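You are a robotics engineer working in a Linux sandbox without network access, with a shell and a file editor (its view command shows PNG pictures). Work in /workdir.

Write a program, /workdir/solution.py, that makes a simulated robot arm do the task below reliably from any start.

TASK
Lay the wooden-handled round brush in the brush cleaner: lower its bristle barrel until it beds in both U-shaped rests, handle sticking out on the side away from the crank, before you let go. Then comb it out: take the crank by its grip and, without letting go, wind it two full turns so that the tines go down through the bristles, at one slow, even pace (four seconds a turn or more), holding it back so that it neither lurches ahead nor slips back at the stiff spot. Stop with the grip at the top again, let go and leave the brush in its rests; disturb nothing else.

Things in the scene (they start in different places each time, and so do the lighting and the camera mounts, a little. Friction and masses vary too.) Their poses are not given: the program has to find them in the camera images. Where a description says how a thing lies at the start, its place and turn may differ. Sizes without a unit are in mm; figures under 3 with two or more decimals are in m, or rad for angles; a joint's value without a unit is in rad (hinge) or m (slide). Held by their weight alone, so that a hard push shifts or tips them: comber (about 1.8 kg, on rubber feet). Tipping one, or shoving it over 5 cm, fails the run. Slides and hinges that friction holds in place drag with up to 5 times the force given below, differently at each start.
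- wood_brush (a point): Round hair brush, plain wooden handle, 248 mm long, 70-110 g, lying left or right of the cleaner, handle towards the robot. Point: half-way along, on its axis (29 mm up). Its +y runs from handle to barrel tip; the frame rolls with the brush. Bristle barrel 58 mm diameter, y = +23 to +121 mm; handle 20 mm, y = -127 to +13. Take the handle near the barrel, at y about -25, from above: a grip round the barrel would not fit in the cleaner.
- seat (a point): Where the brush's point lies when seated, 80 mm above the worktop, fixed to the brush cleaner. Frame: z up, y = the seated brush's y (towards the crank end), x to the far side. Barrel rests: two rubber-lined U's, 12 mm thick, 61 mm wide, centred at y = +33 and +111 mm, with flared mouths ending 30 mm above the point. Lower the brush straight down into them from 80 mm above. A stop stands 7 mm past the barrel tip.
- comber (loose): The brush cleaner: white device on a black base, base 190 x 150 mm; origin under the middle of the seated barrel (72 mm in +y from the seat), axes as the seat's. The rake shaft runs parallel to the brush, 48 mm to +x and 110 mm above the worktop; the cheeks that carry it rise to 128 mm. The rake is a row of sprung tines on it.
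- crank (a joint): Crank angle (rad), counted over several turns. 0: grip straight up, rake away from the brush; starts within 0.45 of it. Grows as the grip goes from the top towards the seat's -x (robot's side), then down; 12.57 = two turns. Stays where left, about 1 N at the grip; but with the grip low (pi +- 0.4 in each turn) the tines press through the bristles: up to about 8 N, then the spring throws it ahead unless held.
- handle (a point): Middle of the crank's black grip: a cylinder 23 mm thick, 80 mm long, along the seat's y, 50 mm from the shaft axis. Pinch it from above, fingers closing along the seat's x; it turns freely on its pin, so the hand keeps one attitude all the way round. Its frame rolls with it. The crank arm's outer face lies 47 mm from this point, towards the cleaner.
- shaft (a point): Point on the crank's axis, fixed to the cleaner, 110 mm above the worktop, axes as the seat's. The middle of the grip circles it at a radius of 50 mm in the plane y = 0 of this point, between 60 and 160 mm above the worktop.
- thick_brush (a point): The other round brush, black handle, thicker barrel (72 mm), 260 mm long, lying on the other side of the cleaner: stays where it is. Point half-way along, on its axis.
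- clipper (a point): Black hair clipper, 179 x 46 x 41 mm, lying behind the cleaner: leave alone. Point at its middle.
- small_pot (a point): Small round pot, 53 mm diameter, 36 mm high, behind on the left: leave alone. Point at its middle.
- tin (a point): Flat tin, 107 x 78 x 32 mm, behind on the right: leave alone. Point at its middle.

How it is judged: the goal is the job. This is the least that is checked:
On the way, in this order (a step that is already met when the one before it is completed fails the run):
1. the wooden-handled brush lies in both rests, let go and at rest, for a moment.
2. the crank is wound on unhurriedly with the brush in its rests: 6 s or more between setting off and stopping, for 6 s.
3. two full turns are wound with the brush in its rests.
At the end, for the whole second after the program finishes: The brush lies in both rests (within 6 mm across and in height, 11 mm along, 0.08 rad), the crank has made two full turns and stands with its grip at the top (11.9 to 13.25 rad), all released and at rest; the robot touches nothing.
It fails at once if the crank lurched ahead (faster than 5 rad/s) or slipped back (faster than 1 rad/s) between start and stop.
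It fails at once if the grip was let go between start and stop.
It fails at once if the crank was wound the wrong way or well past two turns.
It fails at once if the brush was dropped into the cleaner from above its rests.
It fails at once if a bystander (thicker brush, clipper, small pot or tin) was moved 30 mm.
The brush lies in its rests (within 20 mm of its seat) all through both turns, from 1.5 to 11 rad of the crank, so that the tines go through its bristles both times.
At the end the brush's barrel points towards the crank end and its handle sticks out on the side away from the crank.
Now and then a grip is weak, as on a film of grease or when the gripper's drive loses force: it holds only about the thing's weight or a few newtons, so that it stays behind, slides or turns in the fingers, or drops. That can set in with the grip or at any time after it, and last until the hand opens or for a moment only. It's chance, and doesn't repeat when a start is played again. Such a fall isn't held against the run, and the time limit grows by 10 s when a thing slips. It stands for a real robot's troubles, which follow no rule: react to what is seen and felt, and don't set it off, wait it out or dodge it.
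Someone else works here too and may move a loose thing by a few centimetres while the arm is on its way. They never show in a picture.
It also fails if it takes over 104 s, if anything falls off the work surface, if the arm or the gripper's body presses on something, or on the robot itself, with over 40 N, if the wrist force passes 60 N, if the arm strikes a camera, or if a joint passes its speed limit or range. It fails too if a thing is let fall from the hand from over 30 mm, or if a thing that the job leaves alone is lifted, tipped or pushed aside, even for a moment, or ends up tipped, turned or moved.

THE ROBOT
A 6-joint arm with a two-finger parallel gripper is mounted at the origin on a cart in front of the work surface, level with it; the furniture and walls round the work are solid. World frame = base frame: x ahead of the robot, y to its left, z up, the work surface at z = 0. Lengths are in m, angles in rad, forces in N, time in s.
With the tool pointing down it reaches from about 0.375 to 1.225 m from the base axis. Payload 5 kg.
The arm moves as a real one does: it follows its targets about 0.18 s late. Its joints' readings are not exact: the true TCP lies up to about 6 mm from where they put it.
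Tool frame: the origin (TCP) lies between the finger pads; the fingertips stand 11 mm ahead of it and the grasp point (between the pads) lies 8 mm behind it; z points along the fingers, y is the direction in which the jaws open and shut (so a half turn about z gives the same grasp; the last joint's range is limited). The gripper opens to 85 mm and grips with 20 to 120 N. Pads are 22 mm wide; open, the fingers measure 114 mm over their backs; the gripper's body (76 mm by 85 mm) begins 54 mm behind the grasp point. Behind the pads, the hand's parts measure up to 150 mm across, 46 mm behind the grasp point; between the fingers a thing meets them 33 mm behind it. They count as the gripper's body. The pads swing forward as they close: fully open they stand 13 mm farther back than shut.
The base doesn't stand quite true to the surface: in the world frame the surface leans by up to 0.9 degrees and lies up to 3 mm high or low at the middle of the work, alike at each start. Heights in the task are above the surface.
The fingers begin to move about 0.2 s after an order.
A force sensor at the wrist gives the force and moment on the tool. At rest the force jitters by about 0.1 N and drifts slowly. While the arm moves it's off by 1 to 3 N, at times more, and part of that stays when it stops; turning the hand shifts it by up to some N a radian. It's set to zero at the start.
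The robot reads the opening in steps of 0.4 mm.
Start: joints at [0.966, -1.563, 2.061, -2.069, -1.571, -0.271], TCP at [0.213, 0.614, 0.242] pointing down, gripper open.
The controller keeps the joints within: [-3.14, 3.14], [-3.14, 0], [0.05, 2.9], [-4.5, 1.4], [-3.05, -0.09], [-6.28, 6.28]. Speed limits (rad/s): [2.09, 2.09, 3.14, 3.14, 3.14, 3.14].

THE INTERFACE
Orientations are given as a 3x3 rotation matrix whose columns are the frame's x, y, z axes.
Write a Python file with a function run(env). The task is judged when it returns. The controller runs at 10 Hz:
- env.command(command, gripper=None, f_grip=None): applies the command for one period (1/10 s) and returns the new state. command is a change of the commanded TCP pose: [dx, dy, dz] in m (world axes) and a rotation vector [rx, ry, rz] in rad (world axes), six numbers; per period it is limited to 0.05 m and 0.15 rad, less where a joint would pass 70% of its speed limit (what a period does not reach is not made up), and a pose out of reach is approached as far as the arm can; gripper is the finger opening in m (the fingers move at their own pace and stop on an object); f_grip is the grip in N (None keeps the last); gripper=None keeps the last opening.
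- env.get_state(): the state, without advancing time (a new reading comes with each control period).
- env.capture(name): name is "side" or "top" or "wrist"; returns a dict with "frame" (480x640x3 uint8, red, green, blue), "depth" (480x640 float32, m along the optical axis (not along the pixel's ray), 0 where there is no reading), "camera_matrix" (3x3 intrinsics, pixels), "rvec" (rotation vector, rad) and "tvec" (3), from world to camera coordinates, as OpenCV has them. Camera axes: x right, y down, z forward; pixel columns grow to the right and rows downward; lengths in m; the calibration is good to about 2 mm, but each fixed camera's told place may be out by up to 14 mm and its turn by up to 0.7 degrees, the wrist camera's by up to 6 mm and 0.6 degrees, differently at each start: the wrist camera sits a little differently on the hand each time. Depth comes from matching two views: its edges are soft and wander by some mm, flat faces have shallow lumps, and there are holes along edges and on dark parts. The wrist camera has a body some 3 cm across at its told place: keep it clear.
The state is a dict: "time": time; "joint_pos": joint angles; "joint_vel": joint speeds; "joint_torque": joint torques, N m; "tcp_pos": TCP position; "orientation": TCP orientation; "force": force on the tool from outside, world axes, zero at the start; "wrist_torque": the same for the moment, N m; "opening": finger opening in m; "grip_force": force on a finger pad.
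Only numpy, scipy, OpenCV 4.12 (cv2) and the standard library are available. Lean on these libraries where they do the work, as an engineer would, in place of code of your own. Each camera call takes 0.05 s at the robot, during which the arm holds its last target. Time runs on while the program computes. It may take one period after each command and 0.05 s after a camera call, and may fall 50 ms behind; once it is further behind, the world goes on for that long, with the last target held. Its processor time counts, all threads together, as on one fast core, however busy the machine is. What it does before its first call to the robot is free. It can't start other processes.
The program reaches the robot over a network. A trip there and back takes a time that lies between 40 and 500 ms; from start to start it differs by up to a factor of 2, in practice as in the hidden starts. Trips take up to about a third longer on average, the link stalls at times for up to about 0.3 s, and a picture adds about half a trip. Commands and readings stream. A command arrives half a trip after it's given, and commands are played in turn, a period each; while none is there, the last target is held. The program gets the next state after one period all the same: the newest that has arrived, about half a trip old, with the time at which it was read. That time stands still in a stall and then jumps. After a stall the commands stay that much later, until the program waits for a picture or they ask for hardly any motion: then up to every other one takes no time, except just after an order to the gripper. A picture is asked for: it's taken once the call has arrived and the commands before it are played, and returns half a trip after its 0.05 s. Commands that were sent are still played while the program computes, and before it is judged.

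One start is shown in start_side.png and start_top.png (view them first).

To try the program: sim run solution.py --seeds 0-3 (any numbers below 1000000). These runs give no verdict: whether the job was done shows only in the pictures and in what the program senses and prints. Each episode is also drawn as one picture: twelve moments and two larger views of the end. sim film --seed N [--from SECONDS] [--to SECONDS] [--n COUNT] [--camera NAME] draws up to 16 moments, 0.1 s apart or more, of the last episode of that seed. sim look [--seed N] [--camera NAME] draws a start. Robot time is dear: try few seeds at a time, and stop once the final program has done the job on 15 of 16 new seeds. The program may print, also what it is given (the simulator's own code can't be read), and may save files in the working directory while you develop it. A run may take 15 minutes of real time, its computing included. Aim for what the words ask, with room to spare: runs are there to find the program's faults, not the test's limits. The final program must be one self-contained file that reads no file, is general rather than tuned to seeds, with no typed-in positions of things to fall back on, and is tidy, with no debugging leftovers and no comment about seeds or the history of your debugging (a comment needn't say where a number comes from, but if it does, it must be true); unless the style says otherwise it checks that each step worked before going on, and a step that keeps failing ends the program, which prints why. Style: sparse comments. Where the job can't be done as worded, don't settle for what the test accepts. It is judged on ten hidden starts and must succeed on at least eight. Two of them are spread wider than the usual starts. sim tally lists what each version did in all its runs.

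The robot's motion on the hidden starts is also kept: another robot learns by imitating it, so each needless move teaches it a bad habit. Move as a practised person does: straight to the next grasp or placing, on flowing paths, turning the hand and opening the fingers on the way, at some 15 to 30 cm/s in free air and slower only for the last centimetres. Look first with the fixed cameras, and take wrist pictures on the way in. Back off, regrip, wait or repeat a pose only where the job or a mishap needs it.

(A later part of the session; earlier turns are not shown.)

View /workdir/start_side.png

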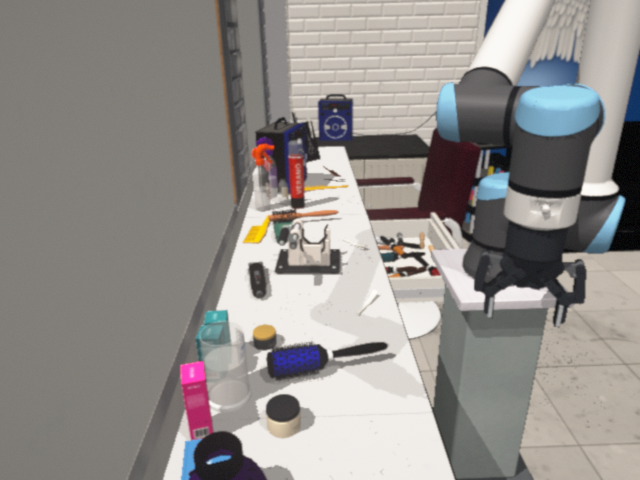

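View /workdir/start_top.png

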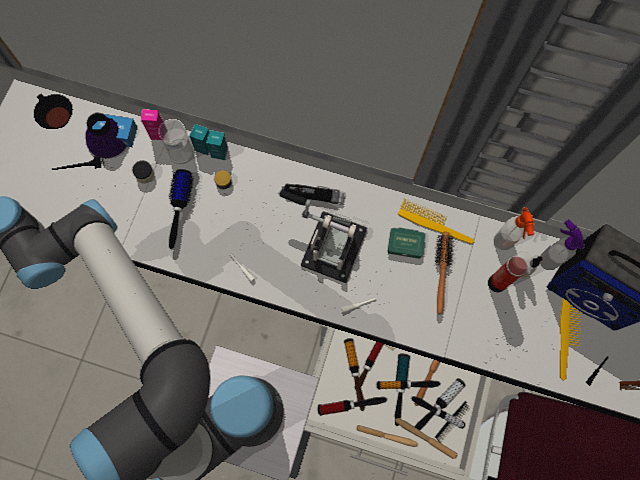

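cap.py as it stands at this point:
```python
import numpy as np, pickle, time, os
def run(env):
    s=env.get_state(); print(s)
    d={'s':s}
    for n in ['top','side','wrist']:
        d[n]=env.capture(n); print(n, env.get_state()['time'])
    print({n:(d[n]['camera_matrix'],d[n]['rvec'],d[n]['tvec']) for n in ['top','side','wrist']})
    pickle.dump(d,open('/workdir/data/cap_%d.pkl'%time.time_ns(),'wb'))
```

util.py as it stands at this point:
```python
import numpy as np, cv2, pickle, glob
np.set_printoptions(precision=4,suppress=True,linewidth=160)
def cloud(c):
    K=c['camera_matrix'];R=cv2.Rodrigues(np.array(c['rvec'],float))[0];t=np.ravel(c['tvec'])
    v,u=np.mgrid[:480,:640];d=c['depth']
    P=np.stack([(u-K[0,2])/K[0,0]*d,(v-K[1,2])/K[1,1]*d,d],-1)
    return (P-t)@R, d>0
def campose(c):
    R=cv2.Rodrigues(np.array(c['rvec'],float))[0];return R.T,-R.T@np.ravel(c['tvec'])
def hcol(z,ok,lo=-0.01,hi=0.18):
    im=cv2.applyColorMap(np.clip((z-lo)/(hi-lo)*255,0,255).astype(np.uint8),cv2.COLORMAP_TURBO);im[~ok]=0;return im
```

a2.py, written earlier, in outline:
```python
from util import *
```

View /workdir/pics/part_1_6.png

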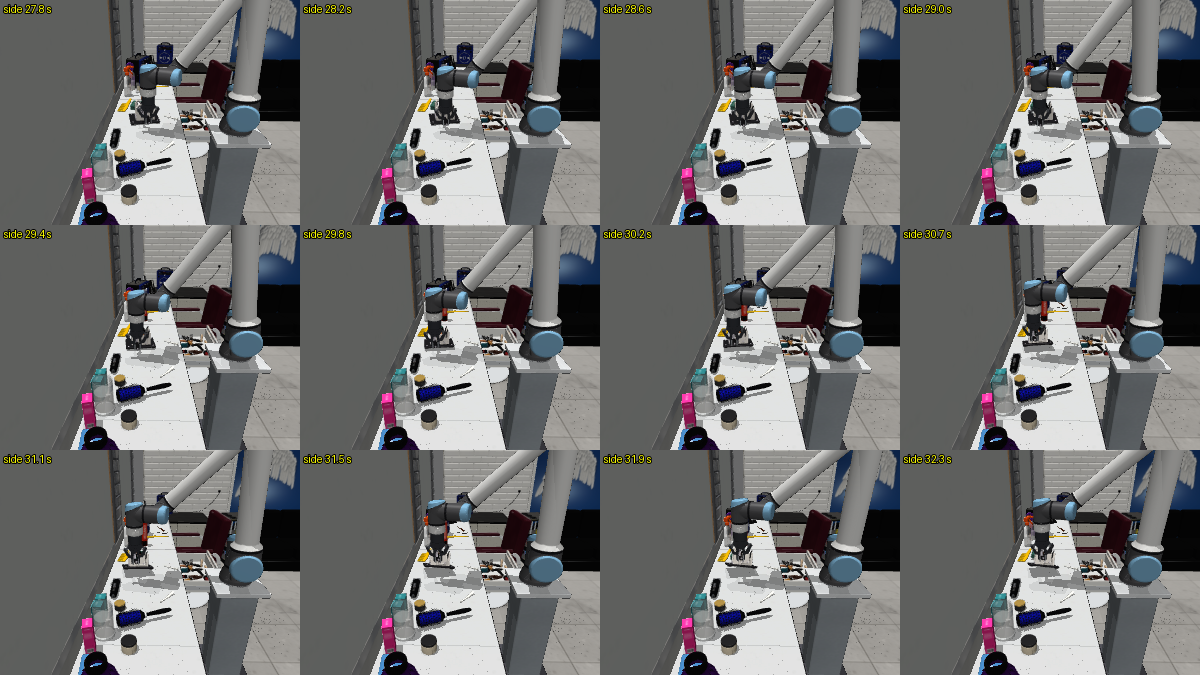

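```bash
cd /workdir; cat > cap.py <<'E'
import pickle, time
def run(env):
    d={'s':env.get_state(),'wrist':env.capture('wrist'),'top':env.capture('top')}
    n='/workdir/data/top_%d.pkl'%time.time_ns();print(n)
    pickle.dump(d,open(n,'wb'))
E
sim run cap.py --seeds 8-39 | grep -E "^seed [0-9]+:|top_" | paste - - | awk '{gsub(":","",$2); system("mv " $NF " data/s_" $2 ".pkl")}'; ls data | head -60
cat > t3.py <<'E'
from util import *
exec(open('part1.py').read()+open('part2.py').read())
F=CleanerFinder();ims=[];offs=[]
for k in range(8,40):
    d=pickle.load(open('data/s_%d.pkl'%k,'rb'));c=d['top'];s=d['s'];tool=Pose(s['orientation'],s['tcp_pos'])
    offs.append(camera_offset(d['wrist'],tool.inv()@camera_pose(d['wrist']))*1000)
    v=View(c,camera_pose(c));g=F.from_afar(v);b=find_brush(v);im=c['frame'][...,::-1].copy()
    def pr(P): return cv2.projectPoints(np.array(P,float),c['rvec'],c['tvec'],c['camera_matrix'],None)[0].reshape(-1,2).round().astype(np.int32)
    cv2.polylines(im,[pr(g.at(np.array([(-77,-75,16),(112,-75,16),(112,75,16),(-77,75,16)])*MM))],True,(0,255,0))
    cv2.polylines(im,[pr(g.at(np.array([(48,-45,115),(48,110,115)])*MM))],False,(0,0,255))
    if b: q=pr(b.at([[0,-.127,0],[0,.121,0]]));cv2.arrowedLine(im,q[0],q[1],(255,0,0),tipLength=.1)
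    print(k,np.round(g.p[:2],3),round(np.arctan2(g.R[1,0],g.R[0,0]),2),b and np.round(b.p,3))
    im=im[110:350,100:580].copy();cv2.putText(im,str(k),(5,20),0,.7,(0,255,255),2);ims.append(im)
cv2.imwrite('m.png',np.vstack([np.hstack(ims[i:i+4]) for i in range(0,32,4)]))
o=np.array(offs);print(o.mean(0),o.std(0),np.linalg.norm(o,axis=1).max())
E
python3 t3.py
```

View /workdir/m.png

```text
cap_1799214069993409025.pkl
cap_1799214070083472879.pkl
cap_1799214070454034447.pkl
cap_1799214070617277257.pkl
ex_1799214144359397872.pkl
ex_1799214144811063455.pkl
run_4519417211.pkl
run_4674844516.pkl
run_4674865341.pkl
run_4675257923.pkl
run_4676523099.pkl
run_4782531659.pkl
run_4791298684.pkl
run_4792862083.pkl
run_4793564103.pkl
run_4821647541.pkl
run_4830643614.pkl
run_4833631808.pkl
s_10.pkl
s_11.pkl
s_12.pkl
s_13.pkl
s_14.pkl
s_15.pkl
s_16.pkl
s_17.pkl
s_18.pkl
s_19.pkl
s_20.pkl
s_21.pkl
s_22.pkl
s_23.pkl
s_24.pkl
s_25.pkl
s_26.pkl
s_27.pkl
s_28.pkl
s_29.pkl
s_30.pkl
s_31.pkl
s_32.pkl
s_33.pkl
s_34.pkl
s_35.pkl
s_36.pkl
s_37.pkl
s_38.pkl
s_39.pkl
s_8.pkl
s_9.pkl
8 [ 0.52  -0.112] 0.11 [ 0.411 -0.419  0.034]
9 [ 0.621 -0.101] 0.15 [0.514 0.392 0.04 ]
10 [ 0.423 -0.086] -0.26 [0.503 0.383 0.038]
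11 [ 0.524 -0.015] -0.22 [ 0.434 -0.405  0.023]
12 [ 0.625 -0.056] -0.07 [0.474 0.415 0.029]
13 [0.456 0.131] -0.19 [ 0.609 -0.232  0.041]
14 [0.453 0.071] 0.31 [0.589 0.324 0.027]
15 [ 0.468 -0.015] -0.22 [ 0.451 -0.301  0.029]
16 [ 0.517 -0.019] -0.03 [0.487 0.432 0.026]
17 [ 0.561 -0.019] -0.23 [0.439 0.398 0.025]
18 [0.542 0.064] -0.18 [0.428 0.271 0.019]
19 [0.527 0.09 ] -0.26 [0.473 0.337 0.023]
20 [0.531 0.008] -0.12 [0.495 0.303 0.039]
21 [0.464 0.079] 0.23 [ 0.523 -0.381  0.044]
22 [0.513 0.113] -0.03 [ 0.444 -0.26   0.032]
23 [0.527 0.041] -0.18 [0.535 0.288 0.029]
24 [0.452 0.049] -0.04 [ 0.547 -0.36   0.031]
25 [ 0.565 -0.053] -0.04 [ 0.437 -0.321  0.018]
26 [ 0.422 -0.011] 0.03 [0.477 0.273 0.026]
27 [0.52  0.064] -0.04 [0.417 0.368 0.03 ]
28 [0.562 0.105] 0.38 [ 0.492 -0.342  0.034]
29 [ 0.715 -0.165] -0.04 [ 0.468 -0.354  0.013]
30 [ 0.52  -0.034] -0.11 [0.402 0.372 0.023]
31 [0.46  0.064] 0.0 [0.433 0.371 0.039]
32 [0.464 0.045] -0.04 [ 0.452 -0.233  0.038]
33 [ 0.438 -0.053] -0.18 [ 0.517 -0.305  0.034]
34 [ 0.501 -0.079] 0.07 [0.551 0.326 0.031]
35 [0.419 0.071] 0.22 [0.449 0.315 0.045]
36 [0.546 0.045] -0.01 [ 0.404 -0.407  0.031]
37 [0.505 0.034] -0.04 [0.57  0.327 0.033]
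38 [ 0.449 -0.008] -0.04 [ 0.459 -0.385  0.035]
39 [0.483 0.056] 0.12 [0.517 0.285 0.035]
[ 1.4167 -0.1915  1.786 ] [2.749  2.3047 2.4537] 7.43597530496806
```

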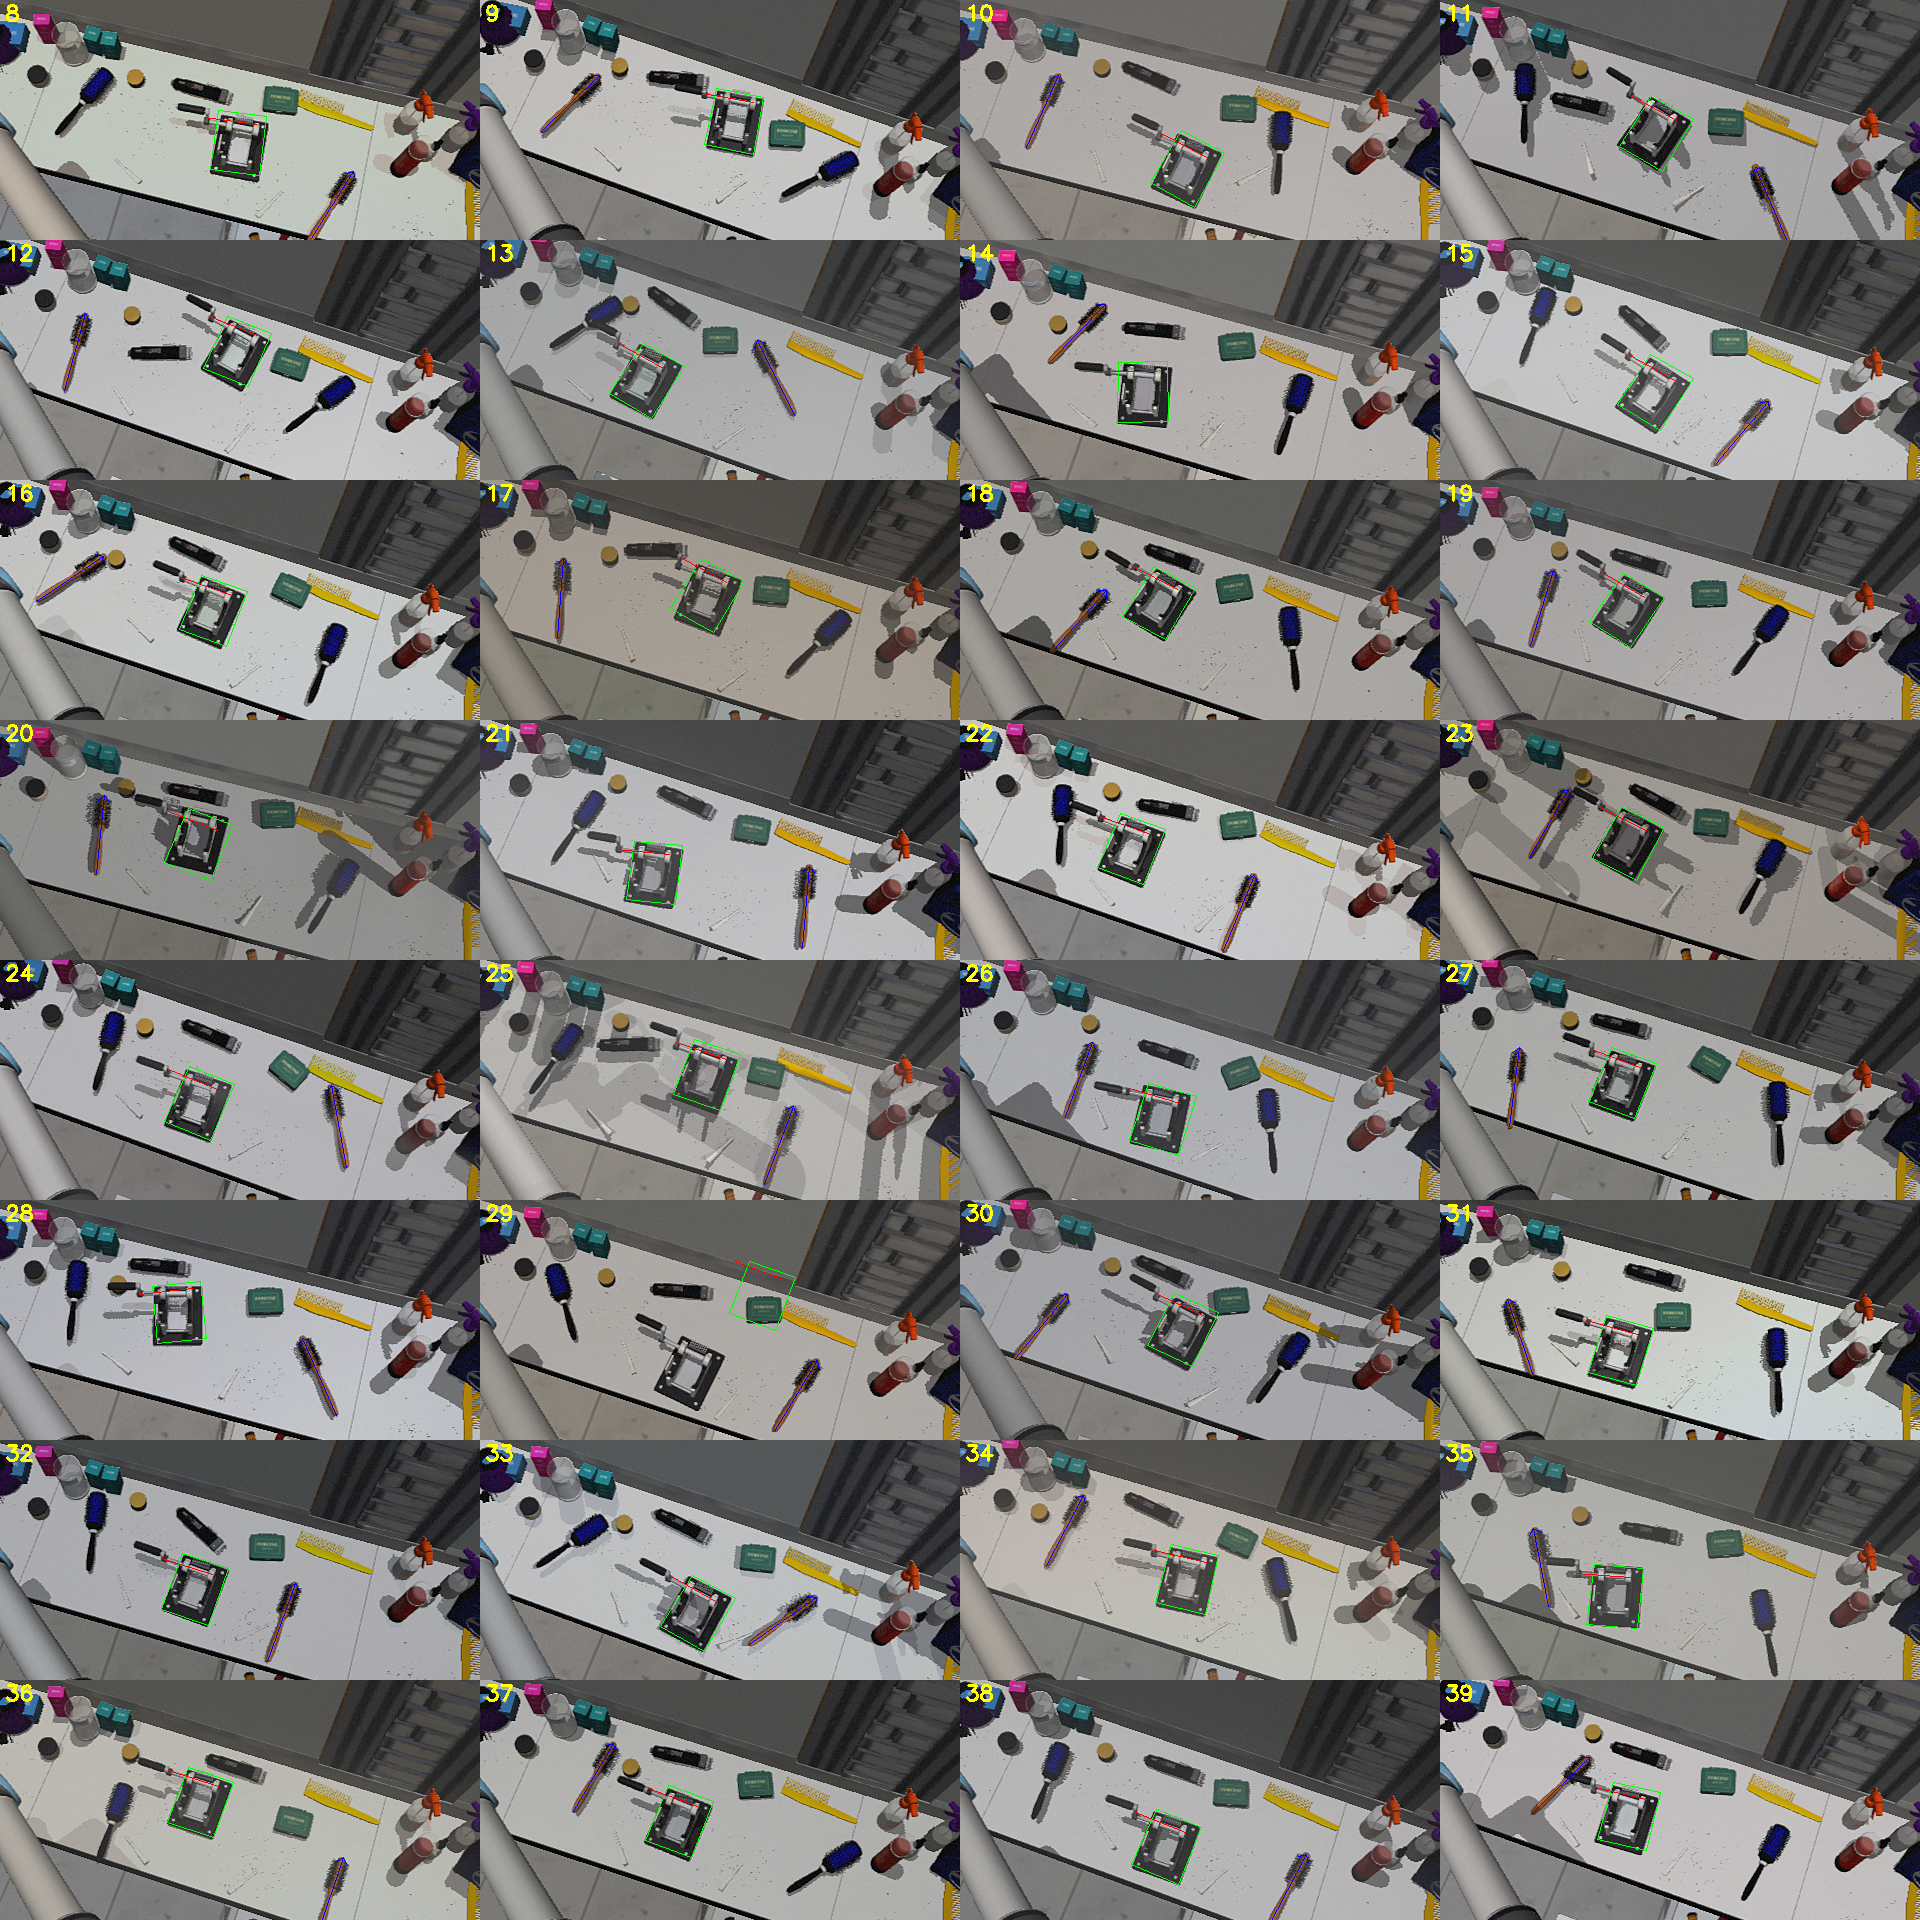

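```bash
cd /workdir; cat > t4.py <<'E'
from util import *
exec(open('part1.py').read()+open('part2.py').read())
F=CleanerFinder()
for k in range(8,40):
    d=pickle.load(open('data/s_%d.pkl'%k,'rb'));c=d['top'];v=View(c,camera_pose(c));b=find_brush(v)
    P,ok=cloud(c);h=v.table.local(P)[...,2];tab=np.median(c['frame'][ok&(abs(h)<.005)&(abs(P[...,1])<.5)],0)
    wb=np.clip(c['frame']*(tab.mean()/tab),0,255).astype(np.uint8);hsv=cv2.cvtColor(wb,cv2.COLOR_RGB2HSV).astype(int);hsv[...,0]=(hsv[...,0]+90)%180-90
    l=b.local(P);m=ok&(abs(l[...,0])<.005)&(l[...,1]>-.1)&(l[...,1]<-.03)&(h>.015)
    can=ok&(np.hypot(P[...,0]-.575,P[...,1]+.59)<.05)&(h>.04)&(hsv[...,1]>80)
    br=ok&(abs(abs(l[...,0])-.017)<.004)&(l[...,1]>.03)&(l[...,1]<.1)
    print(k,tab,'wood',np.percentile(hsv[m],[10,50,90],axis=0).T.astype(int).tolist(),'can',np.percentile(hsv[can][:,0],[10,50,90,98]).astype(int),'bristle',np.median(hsv[br][:,2]),'lo',np.percentile(hsv[...,2],.5))
for f,t in (('4676523099',2.6),('4675257923',4.6),('4833631808',2.5)):
    s0,L=pickle.load(open('data/run_%s.pkl'%f,'rb'));S=[e[3] for e in L if e[0]=='cmd'];g=[e[3]['tcp_pos'] for e in L if e[0]=='cmd' and e[2]==0][0]
    s=min(S,key=lambda s:abs(s['time']-t));print(s['tcp_pos'],g,np.linalg.norm(s['tcp_pos']-g),[round(e[3]['time'],2) for e in L if e[0]=='cap'])
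s0,L=pickle.load(open('data/run_4833631808.pkl','rb'));C=[e for e in L if e[0]=='cap'];ims=[]
for e in C[3:9]:
    if e[1]!='wrist':continue
    P,ok=cloud(e[2]);ims.append(np.vstack([e[2]['frame'][...,::-1],hcol(P[...,2],ok)]))
    for z in (.05,.1,.15,.2,.25):
        m=ok&(abs(P[...,2]-z)<.01)&(P[...,0]>.75)
        if m.any():print(z,np.percentile(P[m][:,0],[2,50,98]),np.percentile(P[m][:,1],[2,98]))
cv2.imwrite('m.png',np.hstack(ims[:3]))
E
python3 t4.py
```

View /workdir/m.png

```text
8 [192. 198. 189.] wood [[10, 11, 11], [168, 172, 179], [161, 175, 184]] can [-1  2  4  6] bristle 43.0 lo 5.0
9 [195. 194. 192.] wood [[11, 12, 13], [158, 164, 172], [110, 147, 163]] can [-1  2  4  7] bristle 53.5 lo 4.0
10 [177. 172. 169.] wood [[10, 11, 12], [126, 135, 140], [130, 148, 155]] can [0 2 5 7] bristle 75.0 lo 18.0
11 [170. 168. 169.] wood [[11, 12, 13], [156, 161, 169], [121, 144, 152]] can [-1  2  4  6] bristle 39.5 lo 5.0
12 [193. 193. 194.] wood [[11, 12, 13], [160, 164, 168], [136, 161, 167]] can [0 2 6 8] bristle 51.0 lo 4.0
13 [171. 172. 172.] wood [[10, 11, 12], [123, 134, 141], [120, 144, 152]] can [-1  2  4  6] bristle 56.0 lo 27.0
14 [179. 175. 173.] wood [[11, 12, 13], [155, 163, 170], [138, 155, 160]] can [0 2 5 7] bristle 43.5 lo 5.0
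15 [195. 196. 197.] wood [[10, 11, 12], [132, 138, 143], [166, 179, 188]] can [0 2 5 6] bristle 74.0 lo 29.0
16 [196. 198. 198.] wood [[11, 12, 13], [161, 168, 175], [132, 167, 177]] can [-1  2  5  7] bristle 74.0 lo 4.0
17 [165. 157. 148.] wood [[10, 11, 12], [126, 136, 142], [113, 131, 135]] can [-2  2  4  6] bristle 60.0 lo 25.0
18 [170. 168. 164.] wood [[11, 12, 13], [154, 162, 169], [118, 138, 146]] can [-1  2  5  6] bristle 39.0 lo 5.0
19 [171. 169. 168.] wood [[10, 11, 12], [128, 135, 140], [136, 145, 151]] can [-1  2  5  7] bristle 62.0 lo 13.0
20 [146. 145. 144.] wood [[11, 12, 13], [154, 159, 167], [119, 132, 141]] can [0 2 5 7] bristle 47.0 lo 10.0
21 [188. 187. 190.] wood [[11, 12, 13], [154, 160, 167], [127, 158, 165]] can [-1  2  6  8] bristle 51.5 lo 11.0
22 [198. 198. 198.] wood [[11, 12, 12], [164, 168, 175], [161, 175, 183]] can [-1  2  5  6] bristle 37.0 lo 5.0
23 [157. 151. 145.] wood [[11, 12, 14], [149, 161, 170], [81, 112, 135]] can [0 2 5 6] bristle 40.5 lo 6.0
24 [180. 179. 182.] wood [[10, 11, 12], [122, 146, 159], [129, 166, 179]] can [-1  2  4  6] bristle 52.0 lo 5.0
25 [172. 169. 167.] wood [[10, 11, 12], [120, 125, 130], [127, 136, 144]] can [0 2 5 6] bristle 64.5 lo 32.0
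26 [173. 175. 178.] wood [[11, 11, 12], [142, 151, 156], [121, 147, 157]] can [0 2 4 5] bristle 55.5 lo 19.0
27 [173. 172. 171.] wood [[12, 12, 13], [158, 165, 173], [123, 144, 152]] can [-1  2  6  8] bristle 51.0 lo 5.0
28 [187. 188. 193.] wood [[11, 12, 13], [156, 163, 169], [117, 151, 163]] can [0 2 5 7] bristle 33.0 lo 4.0
29 [175. 170. 166.] wood [[11, 12, 13], [155, 162, 169], [135, 145, 151]] can [0 2 5 7] bristle 46.5 lo 5.0
30 [165. 165. 168.] wood [[-78, 11, 12], [95, 143, 149], [126, 149, 158]] can [0 2 5 7] bristle 64.0 lo 10.0
31 [201. 204. 199.] wood [[11, 12, 12], [160, 166, 171], [151, 166, 174]] can [-2  1  5  8] bristle 42.0 lo 4.0
32 [171. 172. 175.] wood [[11, 12, 13], [158, 162, 169], [143, 156, 165]] can [-1  2  5  8] bristle 36.5 lo 4.0
33 [189. 191. 192.] wood [[11, 12, 12], [157, 162, 168], [149, 165, 173]] can [-1  1  4  8] bristle 55.0 lo 4.0
34 [189. 186. 179.] wood [[9, 10, 11], [121, 128, 134], [147, 160, 165]] can [0 3 5 6] bristle 70.5 lo 29.0
35 [177. 175. 171.] wood [[10, 11, 11], [120, 131, 137], [130, 147, 158]] can [-1  2  4  5] bristle 71.0 lo 29.0
36 [186. 187. 180.] wood [[10, 10, 11], [139, 145, 150], [143, 160, 167]] can [-1  2  4  6] bristle 58.0 lo 18.0
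37 [178. 178. 176.] wood [[11, 12, 13], [159, 165, 173], [121, 144, 154]] can [-1  2  4  7] bristle 54.0 lo 4.0
38 [182. 181. 182.] wood [[11, 11, 12], [137, 141, 147], [142, 155, 163]] can [0 3 5 8] bristle 60.5 lo 22.0
39 [194. 191. 192.] wood [[11, 12, 13], [158, 163, 173], [113, 153, 171]] can [0 2 4 6] bristle 52.0 lo 4.0
[0.4954 0.449  0.1867] [0.5385 0.4196 0.0297] 0.16543284980448372 [0.6, 0.78, 3.15, 8.16, 10.58, 12.69, 30.93]
[ 0.4412 -0.2087  0.2266] [ 0.4373 -0.3942  0.0267] 0.2726701226182675 [0.6, 0.84, 5.78, 10.09, 12.66, 14.82, 33.43]
[0.4401 0.4402 0.1922] [0.46   0.3942 0.0302] 0.1695397902998469 [0.46, 0.72, 3.05, 8.32, 8.62, 11.05, 11.38, 13.82, 16.15, 18.37, 36.29]
0.05 [0.7832 0.7854 0.7876] [-0.309   0.0031]
0.1 [0.7736 0.7783 0.7843] [-0.2897 -0.0132]
0.15 [0.7728 0.779  0.7807] [-0.2701 -0.0641]
0.2 [0.7713 0.779  0.7804] [-0.2577 -0.1904]
0.05 [0.7583 0.7846 0.7865] [0.0388 0.3669]
0.1 [0.7506 0.7747 0.78  ] [0.0221 0.3663]
0.15 [0.7752 0.778  0.7797] [0.1453 0.3508]
0.2 [0.776  0.7773 0.7787] [0.1644 0.3335]
0.25 [0.7752 0.7765 0.7777] [0.1806 0.2919]
0.05 [0.7831 0.7854 0.7873] [-0.2951  0.0165]
0.1 [0.7734 0.7783 0.7842] [-0.2765 -0.0008]
0.15 [0.7732 0.779  0.7808] [-0.2561 -0.0661]
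0.2 [0.7775 0.7791 0.7804] [-0.2477 -0.1804]
0.25 [0.7518 0.7518 0.7518] [-0.2232 -0.2232]
0.05 [0.7839 0.7855 0.7869] [-0.2587 -0.1532]
0.1 [0.7504 0.7604 0.7699] [-0.2417 -0.231 ]
```

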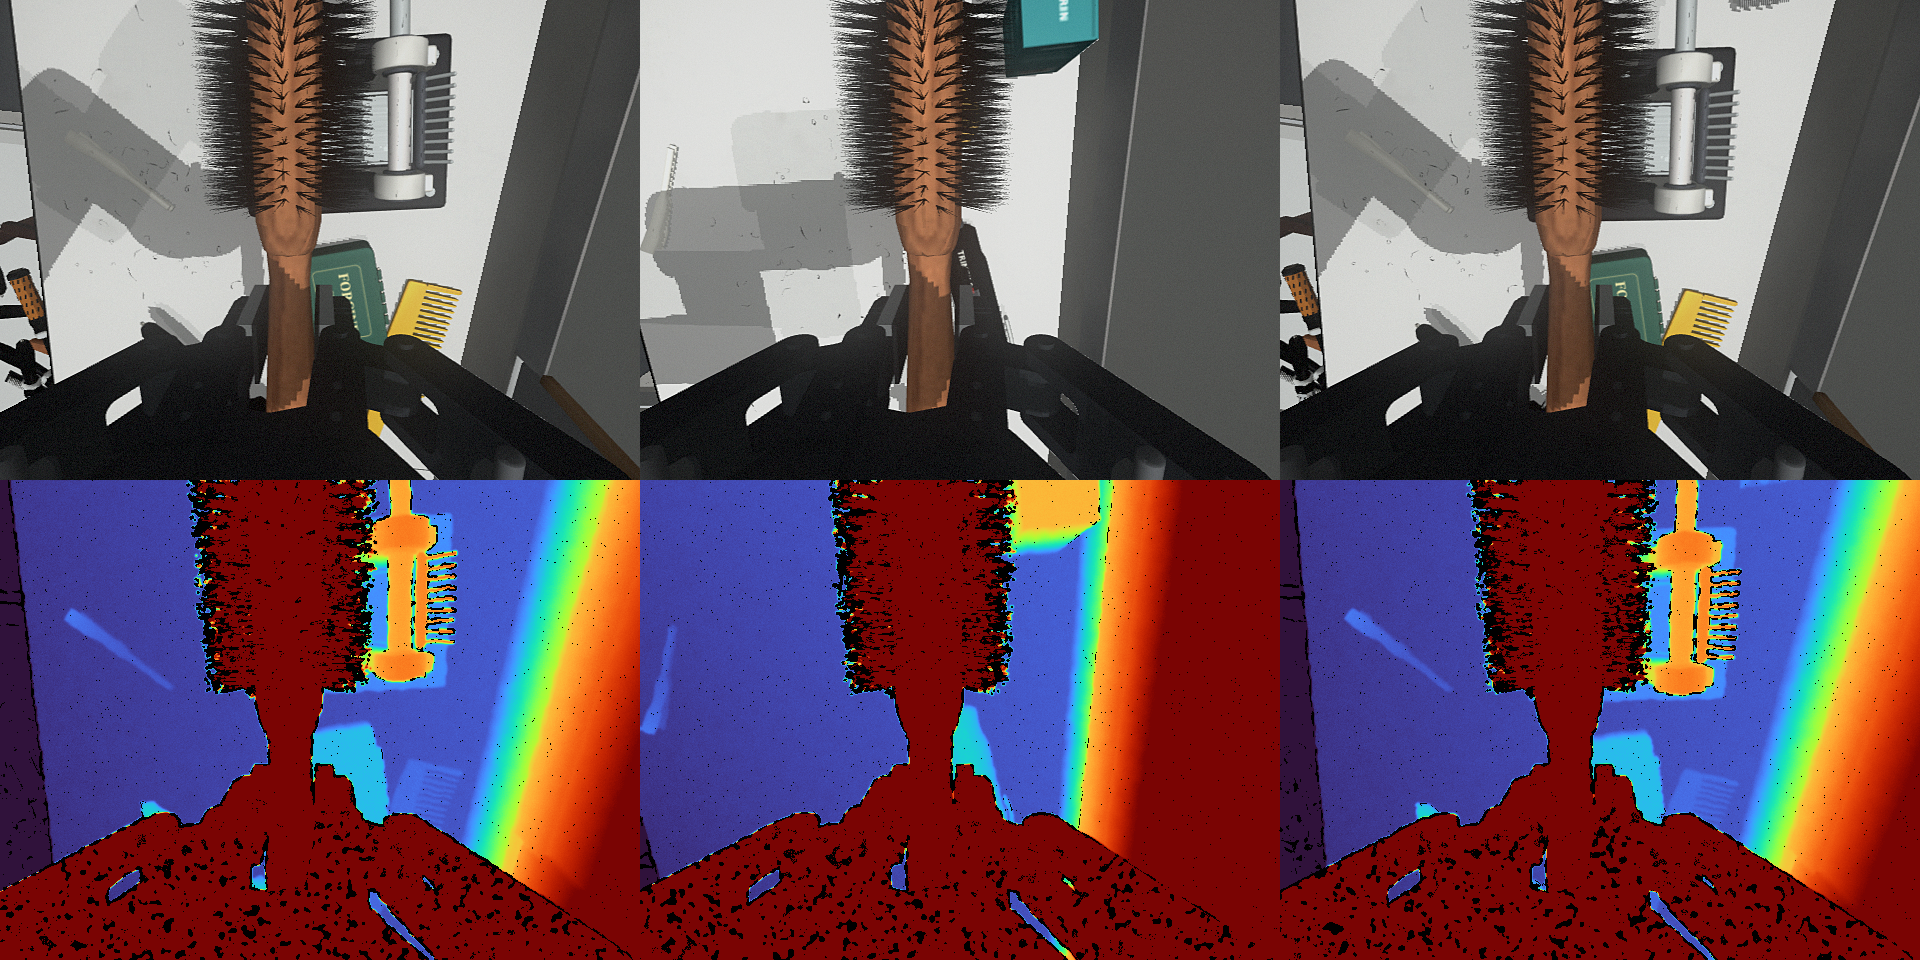

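```bash
cd /workdir; cat > t5.py <<'E'
from util import *
from a2 import scat
exec(open('part1.py').read()+open('part2.py').read())
s0,L=pickle.load(open('data/run_4833631808.pkl','rb'));C=[e for e in L if e[0]=='cap'];tool=Pose(s0['orientation'],s0['tcp_pos'])
m=tool.inv()@camera_pose(C[0][2]);off=camera_offset(C[0][2],m);rows=[]
for k in (0,2,3):
    c=C[k][2];P,ok=cloud(c);d=c['depth'];g=cv2.morphologyEx(d,cv2.MORPH_GRADIENT,np.ones((3,3)));tool=camera_pose(c)@m.inv();q=(tool.local(P[ok&(g<.003)])+off)*1000;q=q[q[:,2]<15]
    rows.append(np.hstack([scat(q[:,1],q[:,2],(-90,90,-110,20),4),scat(q[:,0],q[:,2],(-50,70,-110,20),4)]))
cv2.imwrite('m.png',np.vstack(rows))
E
python3 t5.py
```

View /workdir/m.png

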